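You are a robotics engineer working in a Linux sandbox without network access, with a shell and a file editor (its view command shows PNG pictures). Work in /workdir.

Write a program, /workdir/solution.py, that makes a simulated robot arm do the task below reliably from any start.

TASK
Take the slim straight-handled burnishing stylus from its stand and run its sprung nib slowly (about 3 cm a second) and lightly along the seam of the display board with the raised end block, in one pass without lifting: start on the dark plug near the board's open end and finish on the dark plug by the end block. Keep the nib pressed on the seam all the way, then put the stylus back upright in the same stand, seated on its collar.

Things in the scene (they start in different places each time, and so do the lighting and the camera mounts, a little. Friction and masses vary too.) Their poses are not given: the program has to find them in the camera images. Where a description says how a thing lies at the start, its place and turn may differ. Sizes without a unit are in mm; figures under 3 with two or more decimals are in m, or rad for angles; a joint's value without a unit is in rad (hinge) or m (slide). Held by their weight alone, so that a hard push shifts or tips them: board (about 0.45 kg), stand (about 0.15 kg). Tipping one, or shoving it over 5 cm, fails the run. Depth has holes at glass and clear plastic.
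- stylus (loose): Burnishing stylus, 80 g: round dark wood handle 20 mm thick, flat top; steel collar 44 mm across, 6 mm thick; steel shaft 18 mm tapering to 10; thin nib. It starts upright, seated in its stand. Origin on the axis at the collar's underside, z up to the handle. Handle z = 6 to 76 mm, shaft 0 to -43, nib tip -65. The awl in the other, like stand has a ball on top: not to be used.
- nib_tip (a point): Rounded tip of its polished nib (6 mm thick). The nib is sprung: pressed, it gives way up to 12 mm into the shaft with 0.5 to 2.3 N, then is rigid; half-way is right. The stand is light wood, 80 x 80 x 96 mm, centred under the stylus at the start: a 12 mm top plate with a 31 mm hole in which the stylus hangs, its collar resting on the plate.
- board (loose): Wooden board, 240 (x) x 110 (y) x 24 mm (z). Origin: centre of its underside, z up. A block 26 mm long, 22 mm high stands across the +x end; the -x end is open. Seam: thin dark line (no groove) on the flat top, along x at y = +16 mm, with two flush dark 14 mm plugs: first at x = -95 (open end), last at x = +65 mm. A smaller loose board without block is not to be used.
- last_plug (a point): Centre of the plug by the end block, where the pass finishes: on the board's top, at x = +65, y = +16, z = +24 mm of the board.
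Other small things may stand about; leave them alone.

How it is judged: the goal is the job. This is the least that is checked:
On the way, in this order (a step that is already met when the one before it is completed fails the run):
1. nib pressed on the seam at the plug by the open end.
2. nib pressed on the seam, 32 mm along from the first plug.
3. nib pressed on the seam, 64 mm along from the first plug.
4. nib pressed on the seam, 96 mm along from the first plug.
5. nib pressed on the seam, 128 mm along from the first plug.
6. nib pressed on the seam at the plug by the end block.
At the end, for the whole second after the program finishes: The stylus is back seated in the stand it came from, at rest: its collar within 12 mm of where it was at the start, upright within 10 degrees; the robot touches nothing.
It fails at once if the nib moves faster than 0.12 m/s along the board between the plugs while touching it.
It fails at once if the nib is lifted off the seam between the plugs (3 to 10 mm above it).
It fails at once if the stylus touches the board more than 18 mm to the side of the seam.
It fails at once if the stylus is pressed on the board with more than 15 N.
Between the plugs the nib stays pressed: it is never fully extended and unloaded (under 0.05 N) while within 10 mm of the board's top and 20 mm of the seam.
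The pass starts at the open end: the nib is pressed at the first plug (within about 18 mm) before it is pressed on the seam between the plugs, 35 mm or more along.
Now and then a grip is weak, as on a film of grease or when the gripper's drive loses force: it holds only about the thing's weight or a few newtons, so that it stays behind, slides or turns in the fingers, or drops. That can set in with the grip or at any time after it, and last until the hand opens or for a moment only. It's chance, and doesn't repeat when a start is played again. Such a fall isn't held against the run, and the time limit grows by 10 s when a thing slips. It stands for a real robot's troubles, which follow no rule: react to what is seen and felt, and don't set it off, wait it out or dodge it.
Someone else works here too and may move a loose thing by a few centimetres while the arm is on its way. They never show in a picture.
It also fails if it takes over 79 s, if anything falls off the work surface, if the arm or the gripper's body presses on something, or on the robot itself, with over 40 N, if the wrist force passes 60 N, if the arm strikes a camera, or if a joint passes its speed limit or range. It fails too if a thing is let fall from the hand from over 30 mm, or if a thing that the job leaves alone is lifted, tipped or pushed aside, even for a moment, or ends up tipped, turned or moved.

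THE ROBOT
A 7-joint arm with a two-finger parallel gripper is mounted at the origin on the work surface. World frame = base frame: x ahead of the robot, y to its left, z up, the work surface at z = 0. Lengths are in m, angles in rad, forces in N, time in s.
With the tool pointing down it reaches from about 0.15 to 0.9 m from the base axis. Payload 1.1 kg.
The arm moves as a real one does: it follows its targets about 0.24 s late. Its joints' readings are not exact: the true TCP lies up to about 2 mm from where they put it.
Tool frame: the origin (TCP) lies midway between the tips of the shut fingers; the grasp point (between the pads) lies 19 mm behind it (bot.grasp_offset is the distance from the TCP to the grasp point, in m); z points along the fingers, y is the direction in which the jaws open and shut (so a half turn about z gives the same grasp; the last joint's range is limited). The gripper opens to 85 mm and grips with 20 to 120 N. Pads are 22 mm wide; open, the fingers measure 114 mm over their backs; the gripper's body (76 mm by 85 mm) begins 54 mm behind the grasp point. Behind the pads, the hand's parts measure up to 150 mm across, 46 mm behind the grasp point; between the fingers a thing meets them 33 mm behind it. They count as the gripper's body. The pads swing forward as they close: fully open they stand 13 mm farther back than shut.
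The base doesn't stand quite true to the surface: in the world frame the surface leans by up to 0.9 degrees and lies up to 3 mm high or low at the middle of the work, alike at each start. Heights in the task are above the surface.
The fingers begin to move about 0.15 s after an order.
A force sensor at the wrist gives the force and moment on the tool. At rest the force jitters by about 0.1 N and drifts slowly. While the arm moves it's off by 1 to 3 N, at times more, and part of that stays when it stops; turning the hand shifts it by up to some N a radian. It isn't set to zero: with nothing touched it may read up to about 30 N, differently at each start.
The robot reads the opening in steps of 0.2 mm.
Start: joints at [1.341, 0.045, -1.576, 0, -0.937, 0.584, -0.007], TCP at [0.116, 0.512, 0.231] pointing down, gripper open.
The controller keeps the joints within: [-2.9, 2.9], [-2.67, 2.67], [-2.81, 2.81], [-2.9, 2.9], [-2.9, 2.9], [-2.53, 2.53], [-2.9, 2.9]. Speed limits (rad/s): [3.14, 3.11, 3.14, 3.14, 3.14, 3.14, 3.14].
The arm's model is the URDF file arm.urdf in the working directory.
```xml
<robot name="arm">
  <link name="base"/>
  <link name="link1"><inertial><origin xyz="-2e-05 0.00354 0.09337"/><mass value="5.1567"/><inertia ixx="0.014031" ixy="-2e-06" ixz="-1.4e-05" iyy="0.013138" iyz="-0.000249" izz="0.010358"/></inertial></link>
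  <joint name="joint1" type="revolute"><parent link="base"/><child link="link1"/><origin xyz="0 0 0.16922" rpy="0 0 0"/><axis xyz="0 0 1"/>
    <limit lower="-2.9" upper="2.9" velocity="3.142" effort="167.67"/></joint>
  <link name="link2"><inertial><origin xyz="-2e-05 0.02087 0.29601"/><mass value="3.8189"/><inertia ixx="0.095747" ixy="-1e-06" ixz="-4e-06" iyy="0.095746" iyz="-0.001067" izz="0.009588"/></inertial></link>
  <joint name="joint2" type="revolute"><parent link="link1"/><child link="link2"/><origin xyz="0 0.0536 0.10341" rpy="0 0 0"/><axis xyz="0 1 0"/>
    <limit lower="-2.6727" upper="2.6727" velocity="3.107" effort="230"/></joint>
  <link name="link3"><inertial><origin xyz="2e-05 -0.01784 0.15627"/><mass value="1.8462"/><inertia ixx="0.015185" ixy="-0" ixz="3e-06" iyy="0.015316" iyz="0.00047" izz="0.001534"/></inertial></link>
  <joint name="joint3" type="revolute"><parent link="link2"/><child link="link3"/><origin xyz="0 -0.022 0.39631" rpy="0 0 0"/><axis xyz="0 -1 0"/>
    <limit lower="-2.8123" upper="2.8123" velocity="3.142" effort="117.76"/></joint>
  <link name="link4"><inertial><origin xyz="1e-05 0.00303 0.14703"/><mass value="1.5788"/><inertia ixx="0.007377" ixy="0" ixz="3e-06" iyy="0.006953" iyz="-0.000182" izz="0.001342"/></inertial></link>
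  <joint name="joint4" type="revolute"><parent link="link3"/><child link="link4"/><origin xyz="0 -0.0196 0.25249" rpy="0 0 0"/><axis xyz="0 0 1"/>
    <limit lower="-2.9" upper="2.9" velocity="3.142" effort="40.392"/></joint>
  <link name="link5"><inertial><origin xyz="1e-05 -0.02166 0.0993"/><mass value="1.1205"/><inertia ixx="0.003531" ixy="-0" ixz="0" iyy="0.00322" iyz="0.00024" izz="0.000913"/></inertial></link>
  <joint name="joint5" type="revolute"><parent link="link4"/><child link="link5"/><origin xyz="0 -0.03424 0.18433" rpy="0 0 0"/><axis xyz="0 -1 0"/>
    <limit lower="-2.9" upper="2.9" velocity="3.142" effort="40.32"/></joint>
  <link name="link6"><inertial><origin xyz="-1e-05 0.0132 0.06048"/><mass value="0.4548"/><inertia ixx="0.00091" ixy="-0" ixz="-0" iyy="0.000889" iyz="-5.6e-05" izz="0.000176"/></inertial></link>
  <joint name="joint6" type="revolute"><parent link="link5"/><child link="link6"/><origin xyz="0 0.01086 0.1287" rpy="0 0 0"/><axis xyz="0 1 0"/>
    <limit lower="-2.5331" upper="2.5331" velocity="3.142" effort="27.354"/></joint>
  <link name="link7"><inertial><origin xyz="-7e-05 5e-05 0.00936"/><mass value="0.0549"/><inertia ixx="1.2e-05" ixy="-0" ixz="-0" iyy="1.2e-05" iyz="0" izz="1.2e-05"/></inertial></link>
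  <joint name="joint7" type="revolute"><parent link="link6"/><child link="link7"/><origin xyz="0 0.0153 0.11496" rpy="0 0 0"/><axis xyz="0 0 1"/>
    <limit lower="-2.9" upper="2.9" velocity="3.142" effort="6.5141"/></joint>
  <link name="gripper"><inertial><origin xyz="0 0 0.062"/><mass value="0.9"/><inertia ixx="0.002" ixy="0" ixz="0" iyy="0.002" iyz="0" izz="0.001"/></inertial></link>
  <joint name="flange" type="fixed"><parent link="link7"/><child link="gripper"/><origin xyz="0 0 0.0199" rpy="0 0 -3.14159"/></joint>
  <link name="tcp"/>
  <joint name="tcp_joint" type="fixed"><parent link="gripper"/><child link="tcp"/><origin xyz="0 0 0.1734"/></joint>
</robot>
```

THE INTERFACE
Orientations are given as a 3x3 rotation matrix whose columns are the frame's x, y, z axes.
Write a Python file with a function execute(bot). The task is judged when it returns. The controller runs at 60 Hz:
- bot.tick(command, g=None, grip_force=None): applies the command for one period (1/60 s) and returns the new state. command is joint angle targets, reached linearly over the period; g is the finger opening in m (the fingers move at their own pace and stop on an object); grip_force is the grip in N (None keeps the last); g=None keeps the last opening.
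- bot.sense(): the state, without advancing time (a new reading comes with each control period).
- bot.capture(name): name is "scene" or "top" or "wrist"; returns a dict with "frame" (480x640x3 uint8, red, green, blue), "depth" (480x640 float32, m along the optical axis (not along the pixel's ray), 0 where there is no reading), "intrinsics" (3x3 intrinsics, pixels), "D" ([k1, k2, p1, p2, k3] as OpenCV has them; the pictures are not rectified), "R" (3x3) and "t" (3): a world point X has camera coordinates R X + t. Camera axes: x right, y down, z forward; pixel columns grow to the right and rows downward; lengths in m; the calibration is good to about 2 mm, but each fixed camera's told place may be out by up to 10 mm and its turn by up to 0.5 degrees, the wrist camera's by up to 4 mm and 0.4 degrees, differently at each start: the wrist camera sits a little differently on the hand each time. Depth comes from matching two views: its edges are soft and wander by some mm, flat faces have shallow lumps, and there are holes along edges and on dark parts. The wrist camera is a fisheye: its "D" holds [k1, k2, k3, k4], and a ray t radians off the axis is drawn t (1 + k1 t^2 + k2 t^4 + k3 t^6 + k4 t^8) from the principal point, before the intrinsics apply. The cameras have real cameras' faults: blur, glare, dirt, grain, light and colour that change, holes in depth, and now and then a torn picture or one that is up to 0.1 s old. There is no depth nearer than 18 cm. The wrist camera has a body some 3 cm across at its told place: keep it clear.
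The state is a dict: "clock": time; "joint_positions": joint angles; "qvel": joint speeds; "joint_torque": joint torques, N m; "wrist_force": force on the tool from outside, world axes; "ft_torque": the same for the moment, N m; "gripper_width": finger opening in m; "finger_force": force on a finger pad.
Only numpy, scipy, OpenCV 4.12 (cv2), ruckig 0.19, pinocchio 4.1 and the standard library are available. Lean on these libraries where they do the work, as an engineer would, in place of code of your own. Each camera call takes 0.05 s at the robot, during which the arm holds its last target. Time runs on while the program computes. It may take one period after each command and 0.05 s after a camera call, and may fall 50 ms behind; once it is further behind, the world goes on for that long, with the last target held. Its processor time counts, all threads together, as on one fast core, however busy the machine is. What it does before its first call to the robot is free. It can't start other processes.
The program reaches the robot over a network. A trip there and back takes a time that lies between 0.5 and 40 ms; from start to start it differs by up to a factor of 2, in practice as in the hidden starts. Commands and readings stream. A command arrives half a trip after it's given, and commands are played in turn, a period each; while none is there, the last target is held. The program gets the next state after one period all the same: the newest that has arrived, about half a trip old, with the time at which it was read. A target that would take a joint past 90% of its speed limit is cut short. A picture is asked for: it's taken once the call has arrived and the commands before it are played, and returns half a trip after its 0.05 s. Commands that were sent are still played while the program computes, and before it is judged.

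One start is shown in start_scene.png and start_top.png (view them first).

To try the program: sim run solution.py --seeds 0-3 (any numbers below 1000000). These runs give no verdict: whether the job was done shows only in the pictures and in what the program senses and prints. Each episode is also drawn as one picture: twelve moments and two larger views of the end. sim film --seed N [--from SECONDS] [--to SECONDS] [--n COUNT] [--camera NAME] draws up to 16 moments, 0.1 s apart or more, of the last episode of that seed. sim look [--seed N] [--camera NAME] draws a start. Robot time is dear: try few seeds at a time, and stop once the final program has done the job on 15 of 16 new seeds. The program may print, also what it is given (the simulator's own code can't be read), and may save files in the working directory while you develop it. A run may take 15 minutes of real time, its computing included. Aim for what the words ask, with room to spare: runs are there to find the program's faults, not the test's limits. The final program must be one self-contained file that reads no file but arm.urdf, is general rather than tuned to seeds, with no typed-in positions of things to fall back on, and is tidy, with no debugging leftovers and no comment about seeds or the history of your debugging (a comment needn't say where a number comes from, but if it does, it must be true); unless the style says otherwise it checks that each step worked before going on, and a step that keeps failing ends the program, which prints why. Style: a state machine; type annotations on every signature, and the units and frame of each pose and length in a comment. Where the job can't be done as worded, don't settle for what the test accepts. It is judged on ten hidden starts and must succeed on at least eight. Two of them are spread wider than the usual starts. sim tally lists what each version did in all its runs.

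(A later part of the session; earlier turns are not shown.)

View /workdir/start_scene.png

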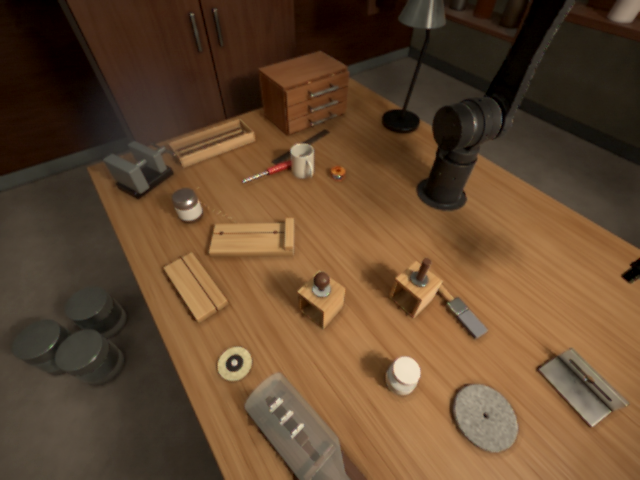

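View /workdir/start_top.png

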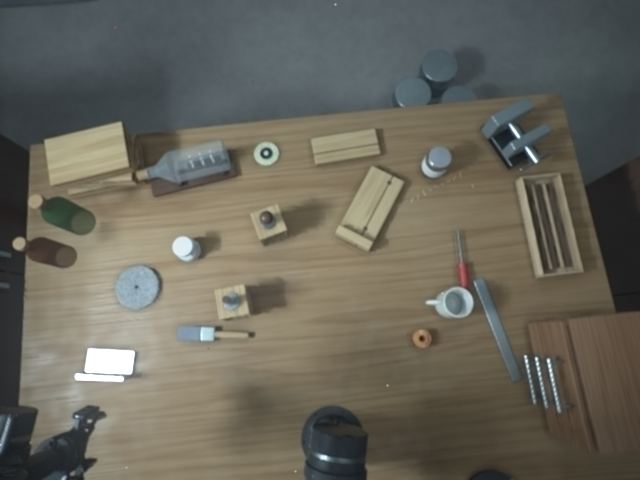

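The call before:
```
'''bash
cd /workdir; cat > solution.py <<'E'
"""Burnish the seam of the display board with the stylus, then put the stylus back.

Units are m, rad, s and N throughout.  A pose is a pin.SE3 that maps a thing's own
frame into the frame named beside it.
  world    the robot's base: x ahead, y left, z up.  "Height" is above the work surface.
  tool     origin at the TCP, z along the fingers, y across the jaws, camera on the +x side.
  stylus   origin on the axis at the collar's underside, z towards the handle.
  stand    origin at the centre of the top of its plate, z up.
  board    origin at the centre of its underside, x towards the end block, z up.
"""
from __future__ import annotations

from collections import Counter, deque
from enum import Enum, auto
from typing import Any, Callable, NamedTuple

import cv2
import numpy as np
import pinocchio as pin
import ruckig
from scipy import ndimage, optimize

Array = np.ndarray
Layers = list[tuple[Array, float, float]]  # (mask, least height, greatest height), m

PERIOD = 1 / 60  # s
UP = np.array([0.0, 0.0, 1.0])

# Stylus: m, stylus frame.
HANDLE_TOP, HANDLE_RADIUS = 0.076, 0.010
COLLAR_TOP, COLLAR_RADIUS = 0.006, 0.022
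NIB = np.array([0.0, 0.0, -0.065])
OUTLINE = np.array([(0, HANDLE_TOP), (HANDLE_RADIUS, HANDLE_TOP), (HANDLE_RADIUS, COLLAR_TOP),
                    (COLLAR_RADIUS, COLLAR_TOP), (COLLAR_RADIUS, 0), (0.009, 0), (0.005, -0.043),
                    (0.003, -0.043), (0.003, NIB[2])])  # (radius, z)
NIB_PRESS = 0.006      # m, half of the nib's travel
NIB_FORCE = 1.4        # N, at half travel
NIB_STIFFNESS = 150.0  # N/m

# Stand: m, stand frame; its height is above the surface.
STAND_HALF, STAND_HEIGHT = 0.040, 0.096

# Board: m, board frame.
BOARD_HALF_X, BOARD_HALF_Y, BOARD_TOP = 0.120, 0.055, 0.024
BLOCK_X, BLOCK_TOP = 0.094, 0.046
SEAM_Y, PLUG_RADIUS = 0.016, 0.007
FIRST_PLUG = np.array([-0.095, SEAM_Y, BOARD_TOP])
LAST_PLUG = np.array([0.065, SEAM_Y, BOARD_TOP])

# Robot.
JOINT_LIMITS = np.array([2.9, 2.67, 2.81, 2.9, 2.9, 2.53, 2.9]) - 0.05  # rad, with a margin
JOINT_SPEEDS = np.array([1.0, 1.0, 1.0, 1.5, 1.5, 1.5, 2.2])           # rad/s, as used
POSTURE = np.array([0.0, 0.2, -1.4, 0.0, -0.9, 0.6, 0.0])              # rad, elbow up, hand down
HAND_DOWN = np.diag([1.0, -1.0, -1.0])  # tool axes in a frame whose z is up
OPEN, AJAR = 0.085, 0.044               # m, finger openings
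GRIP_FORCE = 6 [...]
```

```text
data/p1_11118.pkl 1 [164, 66] 0.9957799911499023
 mount [ 2.2 -0.9 -0.3] [0.6 0.7 0.3]
 stand 1 [696.8  54.2  98.1] [696.9  54.5 174.2] 0.03
 stand 2 [695.9  54.7  98.1] [696.7  54.6 174.2] 0.03
 stand 3 [697.2  55.4  98.1] [696.9  54.5 174.3] 0.03
 board 4 (array([534.8,  61.5,  25.4]), array([432.8, -61.8,  23.9])) 0.13
 board 5 (array([533.6,  60.6,  25.5]), array([431.6, -62.6,  23.9])) 0.13
 board 6 (array([534.4,  59.1,  25.4]), array([432.4, -64.2,  23.9])) 0.13
data/p1_13552.pkl 1 [141, 79] 1.0007638931274414
 mount [-1.9 -1.1 -0.3] [0.4 3.  1. ]
 stand 1 [608.1 268.1 101.7] [607.  267.9 177.8] 0.03
 stand 2 [606.8 268.1 101.7] [606.8 267.9 177.8] 0.03
 stand 3 [606.6 269.6 101.7] [607.  267.9 177.8] 0.03
 board 4 (array([541.4, -57.9,  24. ]), array([ 499.5, -212.3,   22.6])) 0.13
 board 5 (array([539.5, -59.5,  24. ]), array([ 497.5, -213.9,   22.6])) 0.13
 board 6 (array([540.6, -61.3,  24. ]), array([ 498.6, -215.7,   22.6])) 0.13
data/p1_32213.pkl 1 [150, 72] 1.0213871002197266
 mount [ 0.1 -2.1 -0.7] [-0.5 -1.9 -0.7]
 stand 1 [620.  102.9  98.5] [619.8 104.1 174.3] 0.03
 stand 2 [618.5 104.6  98.5] [619.7 103.7 174.4] 0.03
 stand 3 [620.1 105.8  98.5] [619.8 104.1 174.3] 0.03
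 board 4 (array([418.5, -17.9,  23.5]), array([ 451.8, -174.4,   22.3])) 0.14
 board 5 (array([416.9, -19.5,  23.6]), array([ 450.2, -176. ,   22.3])) 0.14
 board 6 (array([418.1, -21.1,  23.6]), array([ 451.4, -177.6,   22.3])) 0.14
data/p2_11118.pkl 1 [164, 66] 1.0431735515594482
 mount [ 2.7 -1.1 -0.4] [0.7 0.8 0.3]
 stand 0 [698.2  54.9  98.2] [696.6  53.8 174.2] 0.03
 stand 1 [696.7  54.9  98.1] [696.6  53.8 174.3] 0.03
 stand 2 [696.5  55.4  98.4] None 0.03
 stand 3 [696.4  54.7  98.4] None 0.03
 stand 12 [696.5  56.1  98.1] None 0.03
 stand 14 [696.7  54.8  98. ] [696.2  54.  174.1] 0.03
 board 6 (array([534.6,  60.4,  25.8]), array([432.6, -62.9,  24.1])) 0.13
 board 7 (array([533.9,  60.9,  25.9]), array([431.9, -62.4,  24.2])) 0.13
 board 8 (array([533.9,  60.9,  25.9]), array([431.9, -62.4,  24.2])) 0.14
 board 9 (array([534.5,  60.7,  25.9]), array([431.6, -61.9,  24.3])) 0.14
 board 10 (array([533.3,  61.2,  25.2]), array([431.3, -62. ,  23.8])) 0.14
 hold 3 (array([-2.4,  0. , 40.9]), array([ -4.2,   0. , 105.8])) 0.03
 hold 4 (array([-2.5,  0. , 40.8]), array([ -4.1,   0. , 105.8])) 0.03
 hold 5 (array([-2.6,  0. , 40.7]), array([ -4.7,   0. , 105.7])) 0.02
 hold 6 (array([-2.4,  0. , 40.9]), array([ -3.8,   0. , 105.9])) 0.03
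 hold 7 (array([-2.5,  0. , 40.8]), array([ -4. ,   0. , 105.8])) 0.02
 hold 8 (array([-2.5,  0. , 40.7]), array([ -4.4,   0. , 105.7])) 0.02
 hold 9 (array([-2.5,  0. , 40.8]), array([ -4.1,   0. , 105.8])) 0.03
 hold 10 (array([-2.3,  0. , 40.9]), array([ -4.1,   0. , 105.8])) 0.02
 hold 11 (array([-2.7,  0. , 40.7]), array([ -5.1,   0. , 105.6])) 0.02
 hold 12 (array([-2.5,  0. , 40.9]), array([ -4.5,   0. , 105.9])) 0.02
 hold 13 (array([-2.6,  0. , 40.8]), array([ -4.5,   0. , 105.8])) 0.02
data/p2_13552.pkl 1 [141, 79] 1.0000357627868652
 mount [-1.8 -1.  -0.4] [0.4 3.  1. ]
 stand 0 [608.6 267.4 101.8] [607.1 267.9 178. ] 0.03
 stand 1 [606.4 269.5 101.8] [607.1 267.9 177.9] 0.03
 stand 2 [606.2 270.  102.1] None 0.03
 stand 3 [606.  270.2 102.1] None 0.03
 stand 12 [606.9 269.5 101.9] None 0.03
 stand 14 [606.6 270.  101.8] [606.8 268.1 177.9] 0.03
 board 6 (array([539.5, -59.5,  24. ]), array([ 497.5, -213.9,   22.6])) 0.13
 board 7 (array([539.5, -58.8,  24.8]), array([ 498.6, -213.5,   23.3])) 0.13
 board 8 (array([539.9, -59.4,  24.8]), array([ 497.9, -213.8,   23.3])) 0.13
 board 9 (array([540. , -59. ,  24.8]), array([ 498. , -213.4,   23.3])) 0.13
 board 10 (array([538.6, -58.8,  23.9]), array([ 497.7, -213.4,   22.5])) 0.13
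 hold 3 (array([-3.3,  0. , 40.6]), array([ -5.7,   0. , 105.6])) 0.02
 hold 4 (array([-3.5,  0. , 40.6]), array([ -5.9,   0. , 105.5])) 0.02
 hold 5 (array([-3.4,  0. , 40.6]), array([ -5.8,   0. , 105.5])) 0.02
 hold 6 (array([-3.6,  0. , 40.5]), array([ -6.5,   0. , 105.5])) 0.02
 hold 7 (array([-3.5,  0. , 40.6]), array([ -5.7,   0. , 105.6])) 0.02
 hold 8 (array([-3.4,  0. , 40.6]), array([ -5.8,   0. , 105.5])) 0.02
 hold 9 (array([-3.5,  0. , 40.5]), array([ -5.6,   0. , 105.5])) 0.03
 hold 10 (array([-3.2,  0. , 40.6]), array([ -5.3,   0. , 105.6])) 0.02
 hold 11 (array([-3.4,  0. , 40.6]), array([ -5.5,   0. , 105.6])) 0.02
 hold 12 (array([-3.6,  0. , 40.6]), array([ -6. ,   0. , 105.5])) 0.02
 hold 13 (array([-3.6,  0. , 40.6]), array([ -6.3,   0. , 105.5])) 0.02
data/p2_16884.pkl 1 [137, 71] 1.0092527866363525
 mount [-0.3  1.2  0.3] [0.7 1.6 0.6]
 stand 0 [612.4 129.  100.8] [611.4 129.  176.7] 0.03
 stand 1 [611.6 131.  100.8] [611.4 129.  176.6] 0.03
 stand 2 [611.9 131.1 100.8] None 0.03
 stand 3 [611.5 131.  100.8] None 0.04
 stand 12 [611.6 131.  101.1] None 0.03
 stand 14 [612.  131.3 100.8] [611.5 129.1 176.6] 0.03
 board 6 (array([ 555.8, -297.4,   22.7]), array([ 532.4, -139.1,   24. ])) 0.13
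 board 7 (array([ 555.8, -296.6,   22.5]), array([ 532.5, -138.3,   23.7])) 0.13
 board 8 (array([ 555.8, -296.6,   22.4]), array([ 532.4, -138.4,   23.7])) 0.14
 board 9 (array([ 556.3, -296.5,   22.4]), array([ 532.9, -138.3,   23.8])) 0.13
 board 10 (array([ 556.8, -296.5,   23.4]), array([ 533.4, -138.2,   24.6])) 0.14
 hold 3 (array([-2.9,  0. , 40.7]), array([ -4.9,   0. , 105.7])) 0.02
 hold 4 (array([-2.5,  0. , 40.9]), array([ -3.9,   0. , 105.9])) 0.03
 hold 5 (array([-2.8,  0. , 40.7]), array([ -4.9,   0. , 105.7])) 0.02
 hold 6 (array([-3. ,  0. , 40.8]), array([ -4.9,   0. , 105.8])) 0.02
 hold 7 (array([-2.7,  0. , 40.9]), array([ -4.5,   0. , 105.8])) 0.02
 hold 8 (array([-2.7,  0. , 40.9]), array([ -4.6,   0. , 105.9])) 0.02
 hold 9 (array([-2.9,  0. , 40.7]), array([ -5. ,   0. , 105.7])) 0.02
 hold 10 (array([-2.8,  0. , 40.7]), array([ -4.9,   0. , 105.6])) 0.02
 hold 11 (array([-2.7,  0. , 40.8]), array([ -4.3,   0. , 105.8])) 0.02
 hold 12 (array([-3.1,  0. , 40.7]), array([ -5.3,   0. , 105.6])) 0.03
 hold 13 (array([-2.7,  0. , 40.7]), array([ -4.6,   0. , 105.7])) 0.02
data/p2_32213.pkl 1 [150, 72] 1.0086028575897217
 mount [ 0.  -2.  -0.7] [-0.5 -1.8 -0.6]
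 stand 0 [620.4 103.1  98.5] [619.7 104.  174.4] 0.03
 stand 1 [620.7 105.4  98.5] [619.7 104.  174.4] 0.03
 stand 2 [619.5 106.   98.5] None 0.03
 stand 3 [619.4 106.6  98.5] None 0.03
 stand 12 [619.7 106.3  98.7] None 0.03
 stand 14 [620.1 106.5  98.5] [618.8 103.9 174.3] 0.03
 board 6 (array([416.2, -20.5,  23.4]), array([ 449.5, -177. ,   22.1])) 0.13
 board 7 (array([434. , -28.6,  24.1]), array([ 467.3, -185.1,   22.8])) 0.13
 board 8 (array([433.7, -28.7,  24.1]), array([ 466.9, -185.2,   22.8])) 0.13
 board 9 (array([434. , -28.6,  24.1]), array([ 467.3, -185.1,   22.8])) 0.13
 board 10 (array([433.2, -28.7,  23.2]), array([ 466.5, -185.2,   21.9])) 0.13
 hold 3 (array([-3.5,  0. , 40.5]), array([ -5.8,   0. , 105.5])) 0.02
 hold 4 (array([-3.3,  0. , 40.6]), array([ -5.8,   0. , 105.6])) 0.02
 hold 5 (array([-3. ,  0. , 40.8]), array([ -4.2,   0. , 105.8])) 0.02
 hold 6 (array([-3.2,  0. , 40.8]), array([ -5.2,   0. , 105.8])) 0.02
 hold 7 (array([-3.4,  0. , 40.7]), array([ -5.9,   0. , 105.6])) 0.02
 hold 8 (array([-3.2,  0. , 40.8]), array([ -4.9,   0. , 105.8])) 0.02
 hold 9 (array([-3.4,  0. , 40.6]), array([ -5.6,   0. , 105.6])) 0.02
 hold 10 (array([-3.1,  0. , 40.8]), array([ -4.7,   0. , 105.8])) 0.02
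 hold 11 (array([-3. ,  0. , 40.7]), array([ -5. ,   0. , 105.7])) 0.02
 hold 12 (array([-3.6,  0. , 40.6]), array([ -6.5,   0. , 105.5])) 0.02
 hold 13 (array([-3.2,  0. , 40.6]), array([ -5.6,   0. , 105.6])) 0.02
```

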